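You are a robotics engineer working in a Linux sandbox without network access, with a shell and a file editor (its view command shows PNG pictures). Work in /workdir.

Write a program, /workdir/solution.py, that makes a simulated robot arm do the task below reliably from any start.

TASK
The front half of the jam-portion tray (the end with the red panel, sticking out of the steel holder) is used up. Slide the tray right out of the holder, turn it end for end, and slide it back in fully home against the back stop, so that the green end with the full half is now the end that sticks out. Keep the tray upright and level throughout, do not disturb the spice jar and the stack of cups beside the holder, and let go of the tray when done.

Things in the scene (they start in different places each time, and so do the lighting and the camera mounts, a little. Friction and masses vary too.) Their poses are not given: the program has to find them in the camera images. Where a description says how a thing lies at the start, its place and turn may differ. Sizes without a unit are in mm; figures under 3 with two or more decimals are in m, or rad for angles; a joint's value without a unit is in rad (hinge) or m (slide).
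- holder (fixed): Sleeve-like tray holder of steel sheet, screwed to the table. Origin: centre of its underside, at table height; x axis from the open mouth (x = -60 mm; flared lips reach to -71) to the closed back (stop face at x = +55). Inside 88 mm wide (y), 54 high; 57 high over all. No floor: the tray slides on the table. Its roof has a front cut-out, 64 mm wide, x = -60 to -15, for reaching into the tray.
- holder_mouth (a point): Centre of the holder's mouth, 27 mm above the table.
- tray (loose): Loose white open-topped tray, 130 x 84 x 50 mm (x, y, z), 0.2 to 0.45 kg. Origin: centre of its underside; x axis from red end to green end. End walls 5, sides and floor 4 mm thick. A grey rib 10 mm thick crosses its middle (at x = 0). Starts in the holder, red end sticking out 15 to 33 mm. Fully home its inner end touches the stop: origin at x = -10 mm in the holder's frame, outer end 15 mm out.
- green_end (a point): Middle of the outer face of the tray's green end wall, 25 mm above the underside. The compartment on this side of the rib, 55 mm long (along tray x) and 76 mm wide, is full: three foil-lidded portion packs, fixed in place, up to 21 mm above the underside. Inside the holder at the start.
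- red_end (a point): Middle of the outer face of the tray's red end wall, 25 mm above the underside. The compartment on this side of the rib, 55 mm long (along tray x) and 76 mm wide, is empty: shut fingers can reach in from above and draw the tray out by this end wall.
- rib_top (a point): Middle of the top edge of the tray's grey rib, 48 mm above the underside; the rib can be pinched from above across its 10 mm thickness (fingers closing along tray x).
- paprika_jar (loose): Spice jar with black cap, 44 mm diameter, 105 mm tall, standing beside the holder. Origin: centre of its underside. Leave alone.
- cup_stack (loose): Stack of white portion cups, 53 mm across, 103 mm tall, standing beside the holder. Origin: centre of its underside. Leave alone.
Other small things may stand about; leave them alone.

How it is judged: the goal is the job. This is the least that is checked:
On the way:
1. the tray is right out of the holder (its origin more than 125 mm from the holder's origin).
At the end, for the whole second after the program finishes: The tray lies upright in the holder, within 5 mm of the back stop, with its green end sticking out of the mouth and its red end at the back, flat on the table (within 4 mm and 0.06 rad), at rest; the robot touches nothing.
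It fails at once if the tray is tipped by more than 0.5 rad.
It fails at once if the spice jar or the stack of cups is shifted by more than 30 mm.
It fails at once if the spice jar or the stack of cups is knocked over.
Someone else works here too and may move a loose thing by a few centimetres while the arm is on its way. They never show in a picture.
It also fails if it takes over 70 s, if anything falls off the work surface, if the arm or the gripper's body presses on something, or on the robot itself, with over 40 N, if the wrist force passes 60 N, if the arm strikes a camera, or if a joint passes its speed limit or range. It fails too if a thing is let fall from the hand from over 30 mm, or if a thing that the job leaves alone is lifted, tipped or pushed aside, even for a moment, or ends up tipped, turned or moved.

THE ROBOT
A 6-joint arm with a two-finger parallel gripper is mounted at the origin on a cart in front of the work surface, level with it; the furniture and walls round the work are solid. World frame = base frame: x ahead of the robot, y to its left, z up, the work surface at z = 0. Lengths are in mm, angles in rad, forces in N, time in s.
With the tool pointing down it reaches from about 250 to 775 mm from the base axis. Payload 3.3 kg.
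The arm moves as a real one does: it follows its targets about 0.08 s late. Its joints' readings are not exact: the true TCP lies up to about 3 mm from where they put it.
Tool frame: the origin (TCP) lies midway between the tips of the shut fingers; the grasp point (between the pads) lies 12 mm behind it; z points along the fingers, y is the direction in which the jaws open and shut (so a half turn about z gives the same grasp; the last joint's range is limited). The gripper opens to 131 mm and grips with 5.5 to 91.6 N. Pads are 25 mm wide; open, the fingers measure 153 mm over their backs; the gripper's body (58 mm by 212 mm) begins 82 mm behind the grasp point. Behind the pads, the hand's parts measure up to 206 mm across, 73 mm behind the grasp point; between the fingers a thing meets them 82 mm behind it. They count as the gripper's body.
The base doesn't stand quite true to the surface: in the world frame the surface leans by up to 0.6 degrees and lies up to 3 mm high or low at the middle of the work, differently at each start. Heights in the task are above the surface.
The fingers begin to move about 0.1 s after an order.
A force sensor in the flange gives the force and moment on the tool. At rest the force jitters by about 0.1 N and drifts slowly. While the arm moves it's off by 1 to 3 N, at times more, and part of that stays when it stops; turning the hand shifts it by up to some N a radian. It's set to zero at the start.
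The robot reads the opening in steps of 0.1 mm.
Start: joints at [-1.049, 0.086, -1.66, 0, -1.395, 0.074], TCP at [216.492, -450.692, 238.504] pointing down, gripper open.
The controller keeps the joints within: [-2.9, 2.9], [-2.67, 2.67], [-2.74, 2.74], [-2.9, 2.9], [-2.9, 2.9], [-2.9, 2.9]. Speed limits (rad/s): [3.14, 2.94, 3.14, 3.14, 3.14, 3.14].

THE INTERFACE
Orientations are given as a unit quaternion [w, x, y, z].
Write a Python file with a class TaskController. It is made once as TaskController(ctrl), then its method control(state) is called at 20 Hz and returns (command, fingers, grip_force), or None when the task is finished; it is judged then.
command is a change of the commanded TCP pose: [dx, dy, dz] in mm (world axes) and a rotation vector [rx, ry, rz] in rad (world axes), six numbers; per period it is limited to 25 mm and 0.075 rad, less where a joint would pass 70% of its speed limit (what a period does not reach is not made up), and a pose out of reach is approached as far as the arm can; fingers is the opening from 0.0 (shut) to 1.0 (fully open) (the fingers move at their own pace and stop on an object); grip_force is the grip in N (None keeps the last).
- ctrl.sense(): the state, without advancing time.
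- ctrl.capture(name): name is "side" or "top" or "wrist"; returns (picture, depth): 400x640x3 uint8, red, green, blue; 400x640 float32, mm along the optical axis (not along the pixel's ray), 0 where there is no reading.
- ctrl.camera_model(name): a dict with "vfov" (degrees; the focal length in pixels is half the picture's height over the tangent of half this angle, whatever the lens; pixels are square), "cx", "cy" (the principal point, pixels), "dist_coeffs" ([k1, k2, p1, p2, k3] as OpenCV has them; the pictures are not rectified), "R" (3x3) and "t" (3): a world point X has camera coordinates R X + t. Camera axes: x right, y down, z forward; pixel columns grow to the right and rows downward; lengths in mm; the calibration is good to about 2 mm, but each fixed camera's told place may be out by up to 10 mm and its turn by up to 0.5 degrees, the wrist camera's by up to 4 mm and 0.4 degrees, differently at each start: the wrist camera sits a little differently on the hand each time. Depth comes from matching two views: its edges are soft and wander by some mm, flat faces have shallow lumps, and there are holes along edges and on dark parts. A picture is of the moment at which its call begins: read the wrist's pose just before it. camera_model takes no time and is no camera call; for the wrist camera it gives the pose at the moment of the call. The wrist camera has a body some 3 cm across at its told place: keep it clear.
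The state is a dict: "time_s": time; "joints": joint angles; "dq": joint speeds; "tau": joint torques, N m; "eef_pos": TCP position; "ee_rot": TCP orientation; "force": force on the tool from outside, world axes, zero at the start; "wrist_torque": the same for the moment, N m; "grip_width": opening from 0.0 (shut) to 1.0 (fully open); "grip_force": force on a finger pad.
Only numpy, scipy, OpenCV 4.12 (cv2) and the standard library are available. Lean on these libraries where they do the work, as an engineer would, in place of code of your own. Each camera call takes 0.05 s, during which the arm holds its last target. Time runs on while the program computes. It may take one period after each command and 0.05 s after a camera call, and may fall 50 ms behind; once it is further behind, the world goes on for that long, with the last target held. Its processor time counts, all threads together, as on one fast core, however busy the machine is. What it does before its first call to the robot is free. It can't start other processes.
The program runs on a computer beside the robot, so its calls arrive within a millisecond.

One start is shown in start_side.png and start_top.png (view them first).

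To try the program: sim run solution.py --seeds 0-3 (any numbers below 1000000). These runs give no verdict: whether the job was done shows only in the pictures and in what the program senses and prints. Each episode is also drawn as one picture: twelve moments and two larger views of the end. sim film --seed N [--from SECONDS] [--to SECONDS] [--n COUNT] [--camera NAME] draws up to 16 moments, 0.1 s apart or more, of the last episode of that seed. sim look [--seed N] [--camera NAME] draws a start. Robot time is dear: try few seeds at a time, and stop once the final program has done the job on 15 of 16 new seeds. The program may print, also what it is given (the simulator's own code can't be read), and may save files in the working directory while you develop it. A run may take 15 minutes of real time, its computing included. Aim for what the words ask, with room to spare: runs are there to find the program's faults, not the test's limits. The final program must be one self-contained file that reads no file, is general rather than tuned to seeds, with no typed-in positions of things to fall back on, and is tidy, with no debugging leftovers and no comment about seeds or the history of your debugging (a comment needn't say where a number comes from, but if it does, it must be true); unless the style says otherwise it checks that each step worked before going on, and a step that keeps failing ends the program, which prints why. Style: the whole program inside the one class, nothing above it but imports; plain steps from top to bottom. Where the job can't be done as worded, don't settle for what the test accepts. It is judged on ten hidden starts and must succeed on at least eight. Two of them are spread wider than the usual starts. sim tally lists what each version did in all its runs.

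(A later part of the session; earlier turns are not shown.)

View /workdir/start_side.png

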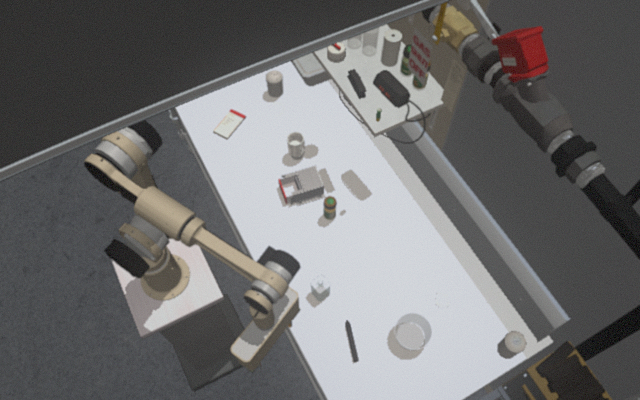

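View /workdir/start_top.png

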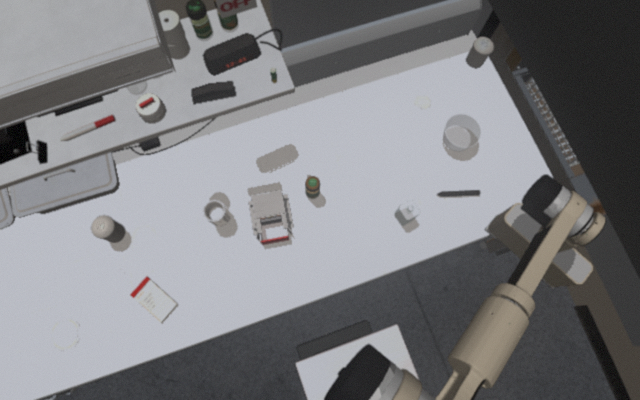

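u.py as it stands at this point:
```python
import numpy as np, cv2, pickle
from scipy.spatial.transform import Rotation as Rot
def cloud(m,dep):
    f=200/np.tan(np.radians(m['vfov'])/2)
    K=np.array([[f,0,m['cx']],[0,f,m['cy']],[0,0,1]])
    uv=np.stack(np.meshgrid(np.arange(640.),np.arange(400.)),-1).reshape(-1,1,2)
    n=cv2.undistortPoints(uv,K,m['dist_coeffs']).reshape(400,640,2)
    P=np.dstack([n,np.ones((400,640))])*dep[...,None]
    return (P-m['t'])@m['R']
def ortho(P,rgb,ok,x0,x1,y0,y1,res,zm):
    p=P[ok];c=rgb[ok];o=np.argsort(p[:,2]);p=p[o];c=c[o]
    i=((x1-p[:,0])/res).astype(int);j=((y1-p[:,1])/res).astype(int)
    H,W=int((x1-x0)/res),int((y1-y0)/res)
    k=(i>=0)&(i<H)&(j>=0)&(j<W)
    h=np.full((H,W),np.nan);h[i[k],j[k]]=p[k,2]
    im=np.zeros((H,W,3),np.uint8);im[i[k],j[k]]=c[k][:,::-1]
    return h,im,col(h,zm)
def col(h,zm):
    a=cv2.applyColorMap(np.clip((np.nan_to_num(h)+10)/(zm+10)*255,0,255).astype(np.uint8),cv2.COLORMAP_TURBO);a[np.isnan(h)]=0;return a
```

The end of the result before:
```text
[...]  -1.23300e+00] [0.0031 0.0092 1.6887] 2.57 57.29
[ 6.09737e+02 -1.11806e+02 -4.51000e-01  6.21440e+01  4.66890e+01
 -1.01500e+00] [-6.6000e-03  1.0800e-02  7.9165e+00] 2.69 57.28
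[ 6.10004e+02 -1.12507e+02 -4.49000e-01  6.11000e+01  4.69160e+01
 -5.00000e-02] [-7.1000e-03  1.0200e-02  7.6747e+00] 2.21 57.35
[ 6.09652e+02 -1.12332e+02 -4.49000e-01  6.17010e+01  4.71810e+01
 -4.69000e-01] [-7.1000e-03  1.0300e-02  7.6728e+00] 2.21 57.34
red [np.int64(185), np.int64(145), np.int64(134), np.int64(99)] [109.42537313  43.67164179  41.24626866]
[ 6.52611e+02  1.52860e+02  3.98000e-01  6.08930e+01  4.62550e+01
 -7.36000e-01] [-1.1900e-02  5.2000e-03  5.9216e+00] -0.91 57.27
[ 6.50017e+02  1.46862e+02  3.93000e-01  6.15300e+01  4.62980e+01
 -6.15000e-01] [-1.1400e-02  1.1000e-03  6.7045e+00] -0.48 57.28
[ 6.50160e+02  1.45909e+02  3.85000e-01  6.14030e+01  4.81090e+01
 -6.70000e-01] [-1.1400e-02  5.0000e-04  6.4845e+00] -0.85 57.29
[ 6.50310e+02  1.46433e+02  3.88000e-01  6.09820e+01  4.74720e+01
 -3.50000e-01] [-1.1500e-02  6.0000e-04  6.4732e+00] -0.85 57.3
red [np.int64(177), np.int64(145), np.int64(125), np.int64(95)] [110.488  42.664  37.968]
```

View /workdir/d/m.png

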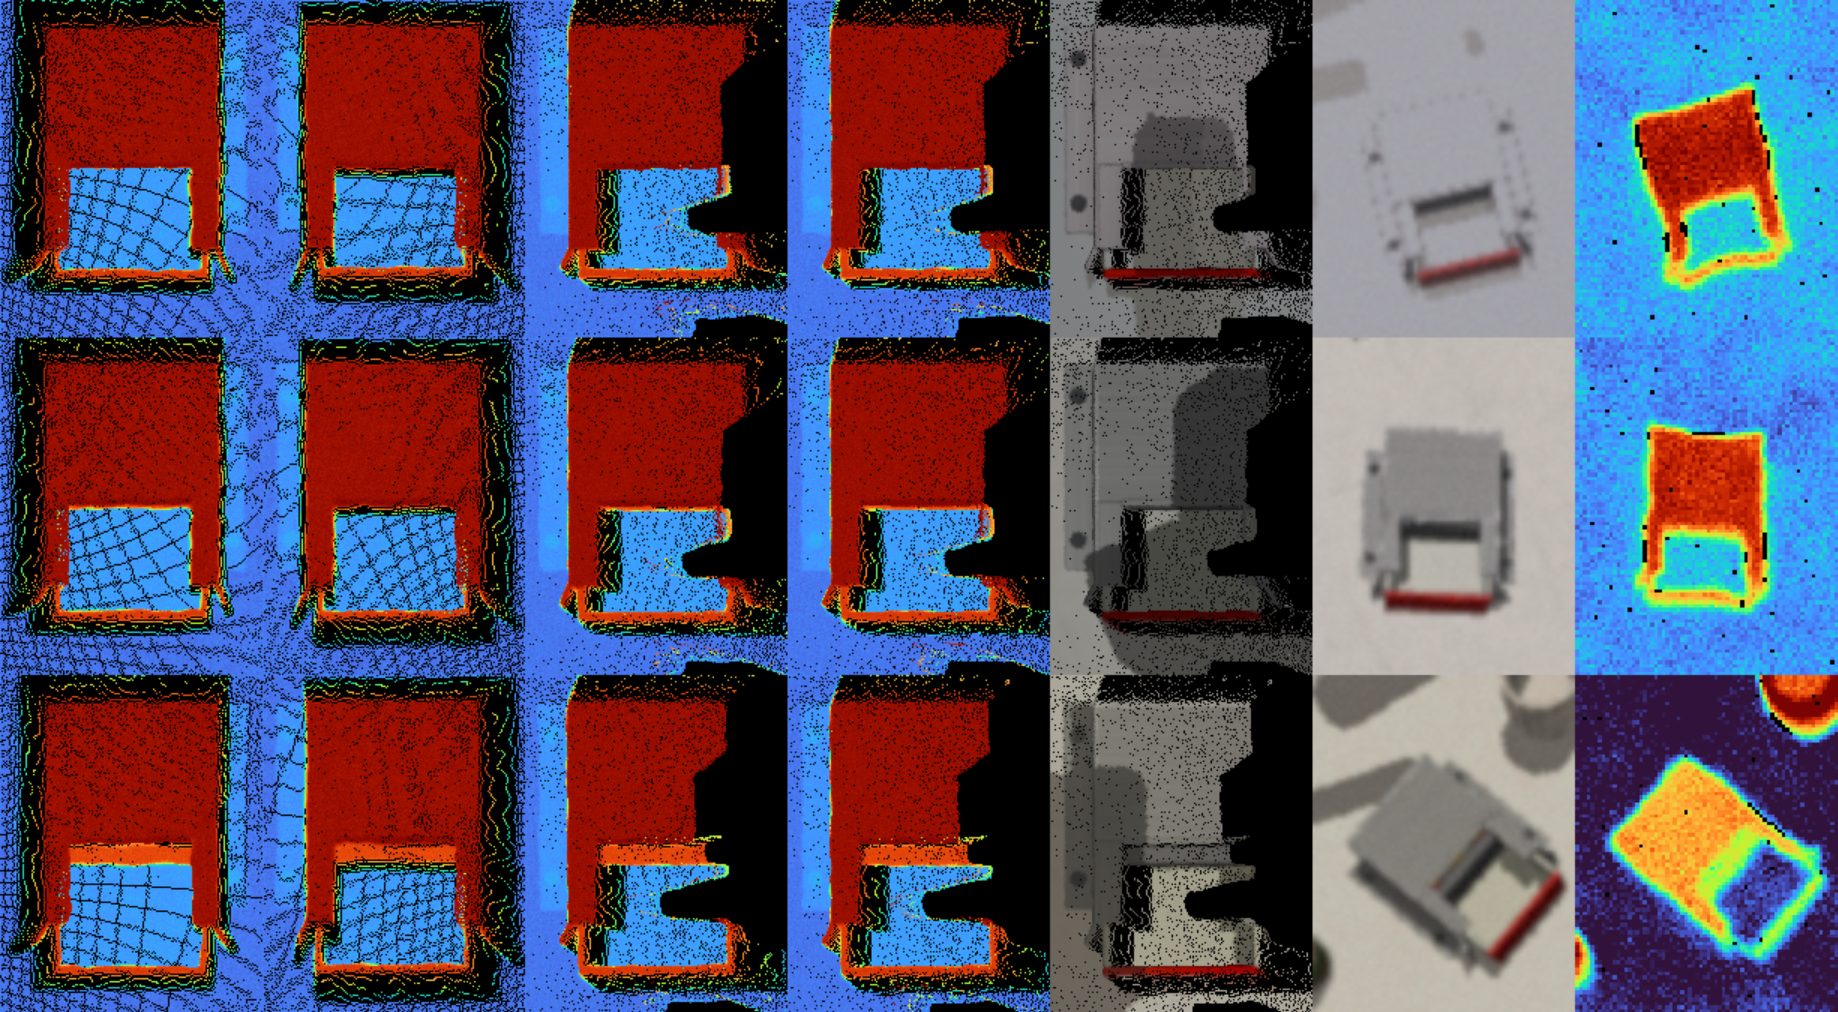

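```bash
cd /workdir; cat > solution.py <<'E'
import cv2
import numpy as np
from scipy.optimize import least_squares
from scipy.spatial import cKDTree
from scipy.spatial.transform import Rotation
from scipy.special import expit


class TaskController:
    """Draws the jam tray out of its holder, turns it end for end and slides it home.

    The steps are generators that yield one command per period. Places are given in
    self.frame: the world at first, the holder's frame once that is found. A hand pose is
    [x, y, z, yaw] with the fingers pointing down; a thing's pose is [x, y, yaw]. Units: mm, rad, N.
    """

    # Sizes, and places in the holder's frame
    FULL_OPENING = 131.0
    ROOF_Z = 57.0
    RIM_Z = 50.0
    WALL_X = 62.5           # from the tray's origin to the middle of an end wall
    WALL_THICKNESS = 5.0
    RIB_THICKNESS = 10.0
    TRAY_RADIUS = 78.0

    # Stations of the tray's origin along the holder's axis
    HOME_X = -10.0
    HANDOVER_X = -52.0      # as far in as the tray goes while held by its rib
    RIB_FREE_X = -58.0      # from here outwards, open fingers fit round the rib
    DRAWN_X = -85.0
    OUT_X = -155.0
    TURN_X = -172.0

    # Heights of the fingertips
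    LOOK_Z = 170.0
    HOVER_Z = 85.0
    GRIP_Z = 29.0
    SLIDE_Z = 30.0
    TURN_Z = 45.0

    # Hand yaws at which the jaws close along the holder's axis, before and after the turn
    YAW_BEFORE = np.pi / 2
    YAW_AFTER = -np.pi / 2

    PERIOD = 0.05
    GRIP_FORCE = 60.0
    TRIES = 3

    def __init__(self, ctrl):
        self.ctrl = ctrl
        self.state = ctrl.sense()
        self.frame = np.eye(4)
        self.camera_fix = np.eye(4)                 # wrist camera's correction, in the tool frame
        self.commanded = self.tool_matrix(self.state)
        self.opening = self.FULL_OPENING
        self.steps = self.job()

    def control(self, state):
        self.state = state
        try:
            return next(self.steps), self.opening / self.FULL_OPENING, self.GRIP_FORCE
        except StopIteration:
            return None
        except RuntimeError as reason:
            print(f"Stopped: {reason}.")
            return None

    # ---------------------------------------------------------------- the job

    def job(self):
        obstacles = yield from self.find_holder()
        yield from self.measure_holder()
        spot = self.choose_turning_spot(obstacles)
        yield from self.take_tray_by_rib()
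        yield from self.slide_out_and_turn(spot)
        yield from self.slide_in()
        yield from self.push_home()

    def find_holder(self):
        """Set a rough holder frame from a fixed camera; return the points standing on the table."""
        for camera in ("top", "top", "side"):
            view = self.look(camera)
            pose, misfit = self.fit_outline(view, self.search_roof(view), self.roof_outline,
                                            self.ROOF_Z, 35.0, view["height"] < 75.0)
            if misfit < 0.5:
                self.frame = self.frame_on_table(view, pose)
                return view["points"][(view["height"] > 14.0) & (view["height"] < 160.0)]
            yield from self.wait(0.2)
        raise RuntimeError("the fixed cameras do not show the holder")

    def measure_holder(self):
        """Measure the holder from two opposite hand yaws, so that the camera's errors cancel."""
        frames, tools = [], []
        for yaw in (self.YAW_AFTER, self.YAW_BEFORE):
            yield from self.move(self.viewpoint(-20.0, yaw), 300.0)
            for _ in range(self.TRIES):
                yield from self.wait(0.2)
                view = self.look("wrist")
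                pose, misfit = self.fit_outline(view, np.zeros(3), self.roof_outline,
                                                self.ROOF_Z, 53.0, view["height"] < 62.0)
                if misfit < 0.2:
                    break
            else:
                raise RuntimeError("the wrist camera does not show the holder")
            frames.append(self.frame_on_table(view, pose))
            tools.append(view["tool"])
        frames, tools = np.array(frames), np.array(tools)
        self.frame = self.matrix(Rotation.from_matrix(frames[:, :3, :3]).mean(),
                                 frames[:, :3, 3].mean(axis=0))
        fixes = np.linalg.inv(tools) @ self.frame @ np.linalg.inv(frames) @ tools
        self.camera_fix = fixes.mean(axis=0)

    def choose_turning_spot(self, obstacles):
        """The place nearest to the mouth where the turning tray clears everything."""
        xy = self.transform(np.linalg.inv(self.frame), obstacles)[:, :2]
        others = cKDTree(xy[self.box_outline(xy, -140.0, 75.0, 65.0) > 0])
        shifts = np.mgrid[-40:1:10, -60:61:10].reshape(2, -1).T
        for shift in sorted(shifts, key=np.linalg.norm):
            spot = shift + [self.TURN_X, 0.0]
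            if len(others.query_ball_point(spot, self.TRAY_RADIUS + 25.0)) < 8:
                return spot
        raise RuntimeError("there is no room to turn the tray in front of the holder")

    def take_tray_by_rib(self):
        """Draw the tray by its red wall until the rib is clear of the roof, then pinch the rib."""
        for _ in range(2 * self.TRIES):
            tray = yield from self.find_tray("red")
            if tray[0] < self.RIB_FREE_X:
                if (yield from self.pinch(tray, 0.0, self.RIB_THICKNESS)):
                    return
            elif (yield from self.pinch(tray, -self.WALL_X, self.WALL_THICKNESS)):
                yield from self.slide(self.DRAWN_X - self.WALL_X, 60.0)
                yield from self.let_go()
                yield from self.move([self.DRAWN_X, 0.0, self.HOVER_Z, self.YAW_BEFORE])
        raise RuntimeError("could not draw the tray out and take it by its rib")

    def slide_out_and_turn(self, spot):
        """Slide the tray clear of the holder, raise it a little and give it half a turn."""
        yield from self.move(self.target(z=self.SLIDE_Z))
        if not (yield from self.slide(self.OUT_X, 60.0)):
            yield from self.let_go()
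            raise RuntimeError("the tray sticks on its way out")
        yield from self.move([*spot, self.TURN_Z, self.YAW_BEFORE], 60.0)
        yield from self.move([*spot, self.TURN_Z, self.YAW_AFTER])
        if not self.holding(self.RIB_THICKNESS):
            raise RuntimeError("the tray slipped during the turn")

    def slide_in(self):
        """Line the held tray up with the holder and slide it in as far as the roof lets the hand."""
        for _ in range(self.TRIES):
            yield from self.move([self.OUT_X, 0.0, self.SLIDE_Z, self.YAW_AFTER], 50.0)
            tray = yield from self.find_tray("green", held=True)
            along = self.hand()[0] - tray[0]
            yield from self.move(self.target() - [0.0, tray[1], 0.0, tray[2]])
            if (yield from self.slide(self.HANDOVER_X + min(along, 0.0), 35.0)):
                yield from self.let_go()
                return
            yield from self.slide(self.OUT_X, 35.0)
        yield from self.let_go()
        raise RuntimeError("the tray jams on its way in")

    def push_home(self):
        """Push the green end with shut fingers until the stop is felt, then check by eye."""
        self.opening = 0.0
        yield from self.move(self.viewpoint(-70.0, self.YAW_AFTER))
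        tray = yield from self.find_tray("green")
        for _ in range(self.TRIES):
            yield from self.move([tray[0] - self.WALL_X - 28.0, 0.0, self.HOVER_Z, self.YAW_AFTER])
            stop_felt = False
            if (yield from self.reach_down()):
                if (yield from self.slide(self.HOME_X - self.WALL_X - 18.0, 40.0)):
                    stop_felt = not (yield from self.slide(self.HOME_X - self.WALL_X, 8.0, limit=8.0))
                yield from self.move(self.target() - [10.0, 0.0, 0.0, 0.0], 60.0)
            yield from self.move(self.target(z=self.HOVER_Z))
            yield from self.move(self.viewpoint(-70.0, self.YAW_AFTER))
            tray = yield from self.find_tray("green")
            gap = self.HOME_X - tray[0]
            if stop_felt and gap < 2.5:
                print(f"Done: the tray is home, green end out (gap seen: {gap:.1f} mm).")
                return
        raise RuntimeError(f"the tray does not go home (gap seen: {gap:.1f} mm)")

    # ---------------------------------------------------------------- handling

    def pinch(self, tray, along, thickness):
        """Pinch the cross wall that lies `along` from the tray's middle; True if it is held."""
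        self.opening = 32.0
        for _ in range(self.TRIES):
            yield from self.move(self.above(tray, along))
            before, tray = tray, (yield from self.find_tray("red"))
            if np.linalg.norm(tray[:2] - before[:2]) < 4.0:
                break
        else:
            return False
        if tray[0] + along > self.RIB_FREE_X:
            return False
        yield from self.move(self.above(tray, along))
        if (yield from self.reach_down()):
            yield from self.set_fingers(0.0)
            if self.holding(thickness):
                return True
        yield from self.let_go()
        return False

    def above(self, tray, along):
        x, y, yaw = tray
        return [x + along * np.cos(yaw), y + along * np.sin(yaw), self.HOVER_Z, self.YAW_BEFORE + yaw]

    def holding(self, thickness):
        width = self.state["grip_width"] * self.FULL_OPENING
        return abs(width - thickness) < 3.0 and self.state["grip_force"] > self.GRIP_FORCE / 4

    def let_go(self):
        yield from self.set_fingers(max(self.opening, 26.0))
        yield from self.move(self.target(z=self.HOVER_Z))

    def set_fingers(self, opening):
        """Open or close gently, and wait for the fingers to get there."""
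        start = self.state["grip_width"] * self.FULL_OPENING
        for self.opening in np.linspace(start, opening, 10)[1:]:
            yield np.zeros(6)
        yield from self.wait(0.4)

    # ---------------------------------------------------------------- moving

    def move(self, goal, speed=180.0):
        """Move through free space, and check that the hand arrives."""
        for pose in self.path(goal, speed):
            yield self.command(pose)
        yield from self.wait(0.2)
        for _ in range(20):
            error = self.hand() - goal
            if np.linalg.norm(error[:3]) < 3.0 and abs(error[3]) < 0.02:
                return
            yield np.zeros(6)
        raise RuntimeError("the hand does not reach its goal")

    def reach_down(self):
        """Lower the fingers to gripping height; False if they meet something on the way."""
        rest = self.force()
        for pose in self.path(self.target(z=self.GRIP_Z), 60.0):
            if (self.force() - rest)[2] > 7.0:
                yield self.command(self.target(z=self.hand()[2] + 3.0))
                return False
            yield self.command(pose)
        yield from self.wait(0.15)
        return True

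    def slide(self, x, speed, limit=18.0):
        """Move along the holder's axis to x, yielding to side forces; False if held up."""
        rest = self.force()
        pose, step = self.target(), 0.0
        direction = np.sign(x - pose[0])
        while abs(x - pose[0]) > 0.01:
            force = self.force() - rest
            if -direction * force[0] > limit or np.linalg.norm(force) > 35.0:
                pose[0] = self.hand()[0]
                yield self.command(pose)
                yield from self.wait(0.2)
                return False
            side = force[1] - np.clip(force[1], -3.0, 3.0)
            left = abs(x - pose[0])
            step = min(step + 0.5, speed * self.PERIOD / (1.0 + abs(side) / 2), left / 3 + 0.3, left)
            pose[:2] += direction * step, np.clip(0.03 * side, -0.4, 0.4)
            yield self.command(pose)
        yield from self.wait(0.15)
        return True

    def path(self, goal, speed):
        """Poses, one per period, on a smoothly paced straight line to the goal."""
        start = self.target()
        change = goal - start
        duration = np.pi / 2 * max(np.linalg.norm(change[:3]) / speed, abs(change[3]) / 1.3)
        phase = np.linspace(0.0, np.pi, int(duration / self.PERIOD) + 5)[1:]
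        return start + np.outer((1.0 - np.cos(phase)) / 2, change)

    def wait(self, seconds):
        for _ in range(round(seconds / self.PERIOD)):
            yield np.zeros(6)

    def command(self, pose):
        """The command that takes the commanded hand pose to `pose`."""
        old = self.commanded
        new = self.frame @ self.matrix(Rotation.from_euler("xz", [np.pi, pose[3]]), pose[:3])
        self.commanded = new
        turn = Rotation.from_matrix(new[:3, :3] @ old[:3, :3].T)
        return np.r_[new[:3, 3] - old[:3, 3], turn.as_rotvec()]

    def target(self, z=None):
        """The commanded hand pose, at another height if one is given."""
        pose = self.hand_pose(self.commanded)
        if z is not None:
            pose[2] = z
        return pose

    def hand(self):
        return self.hand_pose(self.tool_matrix(self.state))

    def force(self):
        return self.frame[:3, :3].T @ self.state["force"]

    # ---------------------------------------------------------------- seeing

    def viewpoint(self, x, yaw):
        """A hand pose that puts the wrist camera nearly over the holder's axis."""
        return [x, -45.0 * np.sin(yaw), self.LOOK_Z, yaw]

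    def look(self, camera):
        """Take a picture, with each pixel's place and its height above the table."""
        tool = self.tool_matrix(self.ctrl.sense())
        model = self.ctrl.camera_model(camera)
        picture, depth = self.ctrl.capture(camera)

        rows, columns = depth.shape
        focal = rows / 2 / np.tan(np.radians(model["vfov"]) / 2)
        lens = np.array([[focal, 0.0, model["cx"]], [0.0, focal, model["cy"]], [0.0, 0.0, 1.0]])
        pixels = np.dstack(np.meshgrid(np.arange(columns), np.arange(rows))).astype(float)
        rays = cv2.undistortPoints(pixels.reshape(-1, 1, 2), lens, np.asarray(model["dist_coeffs"]))
        rays = np.dstack([rays.reshape(rows, columns, 2), np.ones(depth.shape)])
        smeared = cv2.dilate(depth, np.ones((3, 3))) - depth > 70.0
        depth = np.where((depth > 0) & ~smeared, depth, np.nan)

        placement = np.linalg.inv(self.matrix(Rotation.from_matrix(model["R"]), model["t"]))
        if camera == "wrist":
            placement = tool @ self.camera_fix @ np.linalg.inv(tool) @ placement
        placement = np.linalg.inv(self.frame) @ placement
        points = self.transform(placement, rays * depth[..., None])
        table = self.fit_table(points)
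        return {"picture": picture, "points": points, "table": table, "tool": tool,
                "eye": placement[:3, 3],
                "height": points[..., 2] - points[..., :2] @ table[:2] - table[2]}

    def fit_table(self, points):
        """The table's plane, as [a, b, c] in z = a x + b y + c."""
        points = points[np.abs(points[..., 2]) < 25.0][::7]
        if len(points) < 200:
            raise RuntimeError("the camera does not show the table")
        terms = np.c_[points[:, :2], np.ones(len(points))]
        plane = np.array([0.0, 0.0, np.median(points[:, 2])])
        for band in (10.0, 4.0, 2.0, 1.5, 1.5):
            near = np.abs(points[:, 2] - terms @ plane) < band
            plane = np.linalg.lstsq(terms[near], points[near, 2], rcond=None)[0]
        return plane

    def search_roof(self, view):
        """The pose within reach at which the roof's outline best matches a map of heights."""
        cell = 5.0
        grid = np.moveaxis(np.mgrid[200:900:cell, -700:700:cell], 0, -1)
        seen = (view["height"] > -20.0) & (view["height"] < 160.0)
        distance, nearest = cKDTree(view["points"][seen][:, :2]).query(grid, distance_upper_bound=cell)
        heights = np.append(view["height"][seen], 0.0)[nearest]
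        level = (np.abs(heights - self.ROOF_Z) < 10.0).astype(np.float32)
        half = 18
        patch = np.moveaxis(np.mgrid[-half:half + 1, -half:half + 1], 0, -1) * cell
        matches = []
        for yaw in np.radians(np.arange(-180, 180, 6)):
            roof = self.roof_outline(self.relative(patch, [0.0, 0.0, yaw])) < 0
            scores = cv2.matchTemplate(level, roof.astype(np.float32), cv2.TM_CCOEFF)
            _, score, _, (column, row) = cv2.minMaxLoc(scores)
            matches.append((score, *grid[row + half, column + half], yaw))
        return np.array(max(matches)[1:])

    def find_tray(self, outer_colour, held=False):
        """The tray's pose, its yaw taken from the outer end, of the given colour, inwards."""
        for _ in range(self.TRIES):
            yield from self.wait(0.1)
            view = self.look("wrist")
            guess = self.guess_tray(view, outer_colour)
            if guess is None:
                continue
            if held:
                if abs(guess[0] - self.hand()[0]) > 20.0:
                    continue
                guess[:2] = self.hand()[:2]
            higher = cv2.dilate((view["height"] > 54.0).astype(np.uint8), np.ones((7, 7))) > 0
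            pose, misfit = self.fit_outline(view, guess, self.rim_outline, self.RIM_Z - 2.0, 43.0,
                                            np.isfinite(view["height"]) & ~higher)
            if misfit < 0.6:
                return pose
        raise RuntimeError(f"the tray is not to be seen with its {outer_colour} end outwards")

    def guess_tray(self, view, colour):
        """A rough tray pose from the top of its coloured outer wall; None if that is not seen."""
        red, green, blue = np.moveaxis(view["picture"].astype(float), -1, 0)
        own, other = (red, green) if colour == "red" else (green, red)
        mask = ((own > 1.3 * other + 5.0) & (own > 1.15 * blue + 3.0)
                & (view["height"] > 30.0) & (view["height"] < 55.0)
                & (self.box_outline(view["points"], -280.0, -55.0, 85.0) < 0))
        _, patches = cv2.connectedComponents(cv2.dilate(mask.astype(np.uint8), np.ones((5, 5))))
        sizes = np.bincount(patches[mask], minlength=1)
        for label in np.argsort(-sizes)[:np.count_nonzero(sizes > 100)]:
            wall = view["points"][mask & (patches == label)][:, :2].astype(np.float32)
            (x, y), sides, _ = cv2.minAreaRect(wall)
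            if max(sides) > 50.0 and min(sides) < 15.0:
                dx, dy = cv2.fitLine(wall, cv2.DIST_HUBER, 0, 0.01, 0.01).ravel()[:2]
                yaw = np.arctan2(-dx * np.sign(dy), abs(dy))
                return np.array([x + self.WALL_X * np.cos(yaw), y + self.WALL_X * np.sin(yaw), yaw], float)
        return None

    def fit_outline(self, view, guess, outline, top, threshold, usable):
        """Fit the outline of a flat top to the usable pixels that are higher than the threshold.

        Returns the pose, and the pixels that disagree as a share of those within the outline.
        """
        points, height, eye = view["points"][usable], view["height"][usable], view["eye"]
        share = (top - height) / (eye[2] - points[:, 2])
        xy = (points + share[:, None] * (eye - points))[:, :2]      # where each ray crosses the top
        near = np.flatnonzero(outline(self.relative(xy, guess)) < 25.0)
        if len(near) < 200:
            return guess, np.inf
        near = near[::len(near) // 12000 + 1]
        xy, high = xy[near], height[near] > threshold

        def residuals(pose, blur):
            return expit(-outline(self.relative(xy, pose)) / blur) - high

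        pose = guess
        for blur in (2.5, 0.7):
            pose = least_squares(residuals, pose, args=(blur,), x_scale=[1.0, 1.0, 0.02],
                                 ftol=1e-5, max_nfev=25).x
        inside = outline(self.relative(xy, pose)) < 0
        return pose, np.sum(inside != high) / inside.sum() if inside.any() else np.inf

    def roof_outline(self, xy):
        """Signed distance from the edge of the holder's roof with its cut-out; negative inside."""
        return np.maximum(self.box_outline(xy, -60.0, 61.0, 47.0),
                          -self.box_outline(xy, -100.0, -15.0, 32.0))

    def rim_outline(self, xy):
        """Signed distance from the tops of the tray's walls and rib; negative inside."""
        return np.maximum(self.box_outline(xy, -65.0, 65.0, 42.0),
                          -self.box_outline(np.abs(xy), 5.0, 60.0, 38.0))

    # ---------------------------------------------------------------- geometry

    def frame_on_table(self, view, pose):
        """The frame, in the world, of a thing that stands at `pose` on the table of this view."""
        a, b, c = view["table"]
        x, y, yaw = pose
        turn = Rotation.from_rotvec([b, -a, 0.0]) * Rotation.from_euler("z", yaw)
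        return self.frame @ self.matrix(turn, [x, y, a * x + b * y + c])

    def hand_pose(self, tool):
        local = np.linalg.inv(self.frame) @ tool
        return np.r_[local[:3, 3], np.arctan2(local[1, 0], local[0, 0])]

    def tool_matrix(self, state):
        return self.matrix(Rotation.from_quat(np.roll(state["ee_rot"], -1)), state["eef_pos"])

    @staticmethod
    def box_outline(xy, x_from, x_to, half_width):
        x, y = xy[..., 0], xy[..., 1]
        return np.maximum(np.maximum(x_from - x, x - x_to), np.abs(y) - half_width)

    @staticmethod
    def relative(xy, pose):
        cos, sin = np.cos(pose[2]), np.sin(pose[2])
        return (xy - pose[:2]) @ np.array([[cos, -sin], [sin, cos]])

    @staticmethod
    def matrix(rotation, position):
        matrix = np.eye(4)
        matrix[:3, :3], matrix[:3, 3] = rotation.as_matrix(), position
        return matrix

    @staticmethod
    def transform(matrix, points):
        return points @ matrix[:3, :3].T + matrix[:3, 3]
E
cat > tail.py <<'E'

import pickle
np.set_printoptions(suppress=True,linewidth=200)
Base=TaskController
class TaskController(Base):
    def __init__(s,c):
        super().__init__(c); s.views=[]; s.tr=[]
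    def control(s,st):
        r=super().control(st)
        s.tr.append(np.r_[st['time_s'],s.hand(),s.target(),s.force(),st['grip_width']*131,st['grip_force']])
        if r is None:
            n='%d_%d'%tuple(s.frame[:2,3]); print('holder',n,np.arctan2(s.frame[1,0],s.frame[0,0]).round(2),'fix',s.camera_fix[:3,3].round(1))
            pickle.dump((s.views,np.array(s.tr)),open('/workdir/d/r_%s.pkl'%n,'wb'))
        return r
    def look(s,c):
        v=super().look(c); s.views.append({k:(x.astype(np.float32) if k!='picture' else x) for k,x in v.items()}); return v
    def fit_outline(s,v,g,o,*a):
        p,m=super().fit_outline(v,g,o,*a); e=''
        if o.__name__[:3]=='rim':
            q=s.relative(v['points'][::2,::2,:2],p);h=v['height'][::2,::2]
            e=[round(float(np.percentile(np.r_[0,h[(abs(q[...,0]-x)<2)&(abs(q[...,1])<35)&(h<75)]],70)),1) for x in(-62.5,0,62.5)]
        print('%.1f'%s.state['time_s'],o.__name__,p.round(3),'mis %.2f'%m,'hand',s.hand().round(2),e); return p,m
    def slide(s,x,*a,**k):
        i=len(s.tr);f=s.force();r=yield from super().slide(x,*a,**k);F=np.array(s.tr[i:])[:,9:12]-f
        print('%.1f'%s.state['time_s'],' slide',x,r,s.hand().round(2),F.min(0).round(1),F.max(0).round(1),s.tr[-1][-2:].round(1));return r
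    def reach_down(s):
        r=yield from super().reach_down()
        if not r: print('BLOCKED',s.hand())
        return r
    def choose_turning_spot(s,o):
        r=super().choose_turning_spot(o);print('spot',r);return r
E
cat solution.py tail.py > dbg.py; sim run dbg.py --seeds 0-1
```

```text
seed 0: ran (19.49 s, 0.24 s of it while the program computed)
  peaks (forces smoothed over 0.04 s; joint_speed as a share of its limit): {'wrist_N': 16.26, 'joint_speed': 0.42}
  printed:
    0.0 roof_outline [ 610.547 -107.271   -0.453] mis 0.16 hand [ 216.41 -450.48  238.09   -1.12] 
    3.7 roof_outline [-0.981  1.223  0.014] mis 0.05 hand [-20.    44.67 170.38  -1.57] 
    8.1 roof_outline [ 1.407 -4.27   0.004] mis 0.05 hand [-19.9  -45.12 170.43   1.57] 
    spot [-172.    0.]
    8.3 rim_outline [-10.824   0.998   0.006] mis 0.22 hand [-20.6  -42.78 173.89   1.56] [48.9, 58.0, 57.8]
    9.8 rim_outline [-12.323  -0.727  -0.004] mis 0.30 hand [-72.98   0.73  86.29   1.58] [50.4, 58.7, 57.6]
    14.6  slide -147.5 True [-145.15   -2.02   28.95    1.56] [ 0.  -0.7  0. ] [ 6.6  2.9 17.1] [ 4.8 60. ]
    17.3 rim_outline [-83.212  -1.406  -0.008] mis 0.22 hand [-84.55   0.18  84.98   1.57] [50.3, 48.6, 50.5]
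    Stopped: the tray is not to be seen with its red end outwards.
    holder 610_-108 -0.44 fix [ 2.4 -2.   0.1]
seed 1: ran (19.67 s, 0.12 s of it while the program computed)
  peaks (forces smoothed over 0.04 s; joint_speed as a share of its limit): {'wrist_N': 16.34, 'joint_speed': 0.42}
  printed:
    0.0 roof_outline [646.807 164.68    0.396] mis 0.20 hand [ 216.41 -450.48  238.07   -1.12] 
    4.7 roof_outline [  0.277 -12.454   0.006] mis 0.05 hand [-20.12  44.68 170.41  -1.57] 
    9.1 roof_outline [ -4.    -17.391  -0.01 ] mis 0.05 hand [-19.99 -45.19 170.46   1.57] 
    spot [-172.    0.]
    9.3 rim_outline [-19.49   -0.048  -0.002] mis 0.18 hand [-18.39 -30.52 160.95   1.57] [48.6, 49.0, 57.7]
    10.7 rim_outline [-21.329  -0.739  -0.001] mis 0.18 hand [-82.21  -0.07  85.06   1.57] [50.3, 48.8, 57.8]
    15.3  slide -147.5 True [-145.39   -0.68   29.13    1.57] [ 0.  -0.4  0. ] [ 7.1  1.7 17.5] [ 4.8 60. ]
    Stopped: the tray is not to be seen with its red end outwards.
    holder 650_150 0.39 fix [2.  1.9 0.1]
seed 0 drawn, picture: /workdir/pics/film_6_0.png
seed 1 drawn, picture: /workdir/pics/film_6_1.png
2 run
```

```bash
cd /workdir; python3 -c "
from u import *
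np.set_printoptions(suppress=True,linewidth=200,precision=2)
r=[]
for n in ('610_-108','650_150'):
    V,T=pickle.load(open(f'd/r_{n}.pkl','rb'))
    r.append(np.hstack([V[4]['picture'][...,::-1],V[-1]['picture'][...,::-1],col(V[-1]['height'],70)]))
    for v in V: print(v['table']*[1000,1000,1])
print(T[(T[:,0]>11.5)&(T[:,0]<17)][::2])
cv2.imwrite('d/m.png',np.vstack(r))"
```

View /workdir/d/m.png

```text
[-2.6   5.96  8.18]
[ 3.65  5.48 -3.34]
[-5.65  2.46 -3.25]
[0.   0.06 0.12]
[-0.21 -0.68 -0.2 ]
[-0.18 -0.83 -0.24]
[-0.31 -0.81 -0.24]
[-0.15 -0.62 -0.25]
[-0.17 -0.77 -0.24]
[-10.35   5.11  -4.21]
[-1.38  0.82  9.19]
[-2.57 -3.36  9.61]
[-0.01  0.03  0.22]
[-0.12 -0.53 -0.16]
[-0.12 -0.49 -0.18]
[-0.09 -0.65 -0.16]
[-0.1  -0.7  -0.18]
[[  11.52  -82.71   -0.14   84.16    1.57  -83.83   -0.68   77.26    1.57   -1.05    5.69    0.48   31.96    0.  ]
 [  11.62  -82.72   -0.17   80.86    1.57  -83.83   -0.68   73.24    1.57   -2.02    6.4     0.14   31.96    0.  ]
 [  11.72  -83.21   -0.12   75.77    1.57  -83.83   -0.68   68.63    1.57   -1.45    5.4     0.37   31.96    0.  ]
 [  11.82  -83.57   -0.23   70.38    1.57  -83.83   -0.68   63.6     1.57   -1.05    6.36    0.35   31.96    0.  ]
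 [  11.92  -83.75   -0.55   65.05    1.57  -83.83   -0.68   58.33    1.57   -1.1     6.57    0.42   31.96    0.  ]
 [  12.02  -83.82   -0.77   59.71    1.57  -83.83   -0.68   53.02    1.57   -0.36    5.24    0.02   31.96    0.  ]
 [  12.12  -83.86   -0.88   54.33    1.57  -83.83   -0.68   47.84    1.57   -0.76    6.49   -0.2    31.96    0.  ]
 [  12.22  -83.87   -0.94   49.1     1.57  -83.83   -0.68   43.      1.57   -0.7     6.33    0.74   31.96    0.  ]
 [  12.32  -83.92   -0.98   44.15    1.57  -83.83   -0.68   38.66    1.57   -1.25    5.87   -0.14   31.96    0.  ]
 [  12.42  -83.92   -1.01   39.71    1.57  -83.83   -0.68   34.99    1.57   -1.63    5.99    0.91   31.96    0.  ]
 [  12.52  -83.93   -1.05   35.9     1.57  -83.83   -0.68   32.11    1.57   -1.54    6.74    1.29   31.96    0.  ]
 [  12.62  -83.94   -1.08   32.91    1.57  -83.83   -0.68   30.13    1.57   -0.9     6.36    0.6    31.96    0.  ]
 [  12.72  -83.94   -1.12   30.78    1.57  -83.83   -0.68   29.13    1.57   -1.75    6.22    0.65   31.96    0.  ]
 [  12.82  -83.92   -1.11   29.63    1.57  -83.83   -0.68   29.      1.57   -1.16    6.35    0.12   31.96    0.  ]
 [  12.92  -83.9    -1.13   29.4     1.57  -83.83   -0.68   29.      1.57   -1.33    6.41    0.54   31.96    0.  ]
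 [  13.02  -83.88   -1.12   29.41    1.57  -83.83   -0.68   29.      1.57   -1.22    6.15    0.17   31.96    0.  ]
 [  13.12  -83.89   -1.13   29.39    1.57  -83.83   -0.68   29.      1.57   -1.06    6.22    0.23   29.82    0.  ]
 [  13.22  -83.88   -1.12   29.39    1.57  -83.83   -0.68   29.      1.57   -1.12    6.      0.39   23.28    0.  ]
 [  13.32  -83.89   -1.14   29.4     1.57  -83.83   -0.68   29.      1.57   -1.29    6.38    0.35   16.23    0.  ]
 [  13.42  -83.89   -1.12   29.4     1.57  -83.83   -0.68   29.      1.57   -1.24    6.35    0.23    9.19    0.  ]
 [  13.52  -83.76   -1.14   29.41    1.57  -83.83   -0.68   29.      1.57   -1.72    6.02    1.48    4.78   60.  ]
 [  13.62  -83.76   -1.16   29.42    1.57  -83.83   -0.68   29.      1.57   -1.75    5.65    1.12    4.78   60.  ]
 [  13.72  -83.78   -1.15   29.39    1.57  -83.83   -0.68   29.      1.57   -2.16    5.61    1.16    4.78   60.  ]
 [  13.82  -83.76   -1.14   29.41    1.57  -84.33   -0.68   29.      1.57   -1.7     5.76    1.2     4.78   60.  ]
 [  13.92  -83.78   -1.14   29.37    1.57  -86.83   -0.68   29.      1.57   -0.01    6.33   10.52    4.78   60.  ]
 [  14.02  -83.85   -1.15   29.36    1.57  -91.33   -0.68   29.      1.57    4.76    5.34   14.35    4.78   60.  ]
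 [  14.12  -86.79   -0.86   29.33    1.57  -97.33   -0.68   29.      1.57    5.33    5.91   15.17    4.78   60.  ]
 [  14.22  -92.84   -0.7    29.31    1.57 -103.33   -0.68   29.      1.57    4.4     5.97   14.86    4.78   60.  ]
 [  14.32  -99.25   -0.65   29.28    1.57 -109.33   -0.68   29.      1.57    3.99    6.57   14.02    4.78   60.  ]
 [  14.42 -105.35   -0.64   29.27    1.57 -115.33   -0.68   29.      1.57    3.92    6.5    13.23    4.78   60.  ]
 [  14.52 -111.39   -0.66   29.25    1.57 -121.33   -0.68   29.      1.57    3.97    7.08   13.56    4.78   60.  ]
 [  14.62 -117.4    -0.68   29.22    1.57 -127.33   -0.68   29.      1.57    4.35    6.77   13.37    4.78   60.  ]
 [  14.72 -123.44   -0.7    29.2     1.57 -133.33   -0.68   29.      1.57    3.96    6.19   13.66    4.78   60.  ]
 [  14.82 -129.48   -0.7    29.17    1.57 -139.33   -0.68   29.      1.57    3.96    6.13   13.11    4.78   60.  ]
 [  14.92 -135.52   -0.69   29.15    1.57 -144.35   -0.68   29.      1.57    3.96    6.78   13.19    4.78   60.  ]
 [  15.02 -141.22   -0.67   29.14    1.57 -146.6    -0.68   29.      1.57    2.75    5.41   12.35    4.78   60.  ]
 [  15.12 -144.42   -0.65   29.13    1.57 -147.5    -0.68   29.      1.57    2.63    6.26   11.86    4.78   60.  ]
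 [  15.22 -145.34   -0.67   29.12    1.57 -147.5    -0.68   29.      1.57    3.29    6.51   11.77    4.78   60.  ]
 [  15.32 -145.39   -0.68   29.13    1.57 -147.5    -0.68   29.      1.57    3.69    6.6    12.19    4.78   60.  ]
 [  15.42 -145.38   -0.68   29.13    1.57 -147.5    -0.68   29.      1.57    3.52    6.39   12.27    4.78   60.  ]
 [  15.52 -147.09   -0.46   28.03    1.57 -147.5    -0.68   29.      1.57   -0.98    6.5     0.47    8.3     0.  ]
 [  15.62 -148.03   -0.56   27.44    1.57 -147.5    -0.68   29.      1.57   -1.34    6.19   -0.38   12.96    0.  ]
 [  15.72 -148.09   -0.74   27.47    1.57 -147.5    -0.68   29.      1.57   -1.15    6.29   -0.55   17.62    0.  ]
 [  15.82 -147.85   -0.89   27.98    1.57 -147.5    -0.68   29.      1.57   -1.16    6.32   -0.63   22.4     0.  ]
 [  15.92 -147.59   -0.99   28.56    1.57 -147.5    -0.68   29.      1.57   -1.15    6.59   -0.25   25.54    0.  ]
 [  16.02 -147.45   -1.04   28.9     1.57 -147.5    -0.68   29.      1.57   -1.42    6.33   -0.03   25.92    0.  ]
 [  16.12 -147.42   -1.05   29.03    1.57 -147.5    -0.68   29.      1.57   -1.41    6.3    -0.27   26.05    0.  ]
 [  16.22 -147.77   -1.     29.11    1.57 -147.5    -0.68   32.21    1.57   -1.64    6.14   -0.21   26.05    0.  ]
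 [  16.32 -148.99   -0.82   30.47    1.57 -147.5    -0.68   41.09    1.57   -0.32    6.57   -0.65   26.05    0.  ]
 [  16.42 -151.54   -0.42   36.5     1.57 -147.5    -0.68   53.62    1.57   -1.88    6.51   -1.58   26.05    0.  ]
 [  16.52 -150.5    -0.52   49.45    1.57 -147.5    -0.68   66.93    1.57   -2.31    6.56   -0.82   26.05    0.  ]
 [  16.62 -148.22   -0.81   64.88    1.57 -147.5    -0.68   77.96    1.57   -0.42    5.93    0.17   26.05    0.  ]
 [  16.72 -147.08   -0.93   77.64    1.57 -147.5    -0.68   84.19    1.57   -1.27    6.69    0.48   26.05    0.  ]
 [  16.82 -146.76   -0.97   85.09    1.57 -147.5    -0.68   85.      1.57   -1.4     6.7     0.45   26.05    0.  ]
 [  16.92 -146.95   -0.94   86.49    1.57 -147.5    -0.68   85.      1.57   -1.34    6.33   -0.57   26.05    0.  ]]
```

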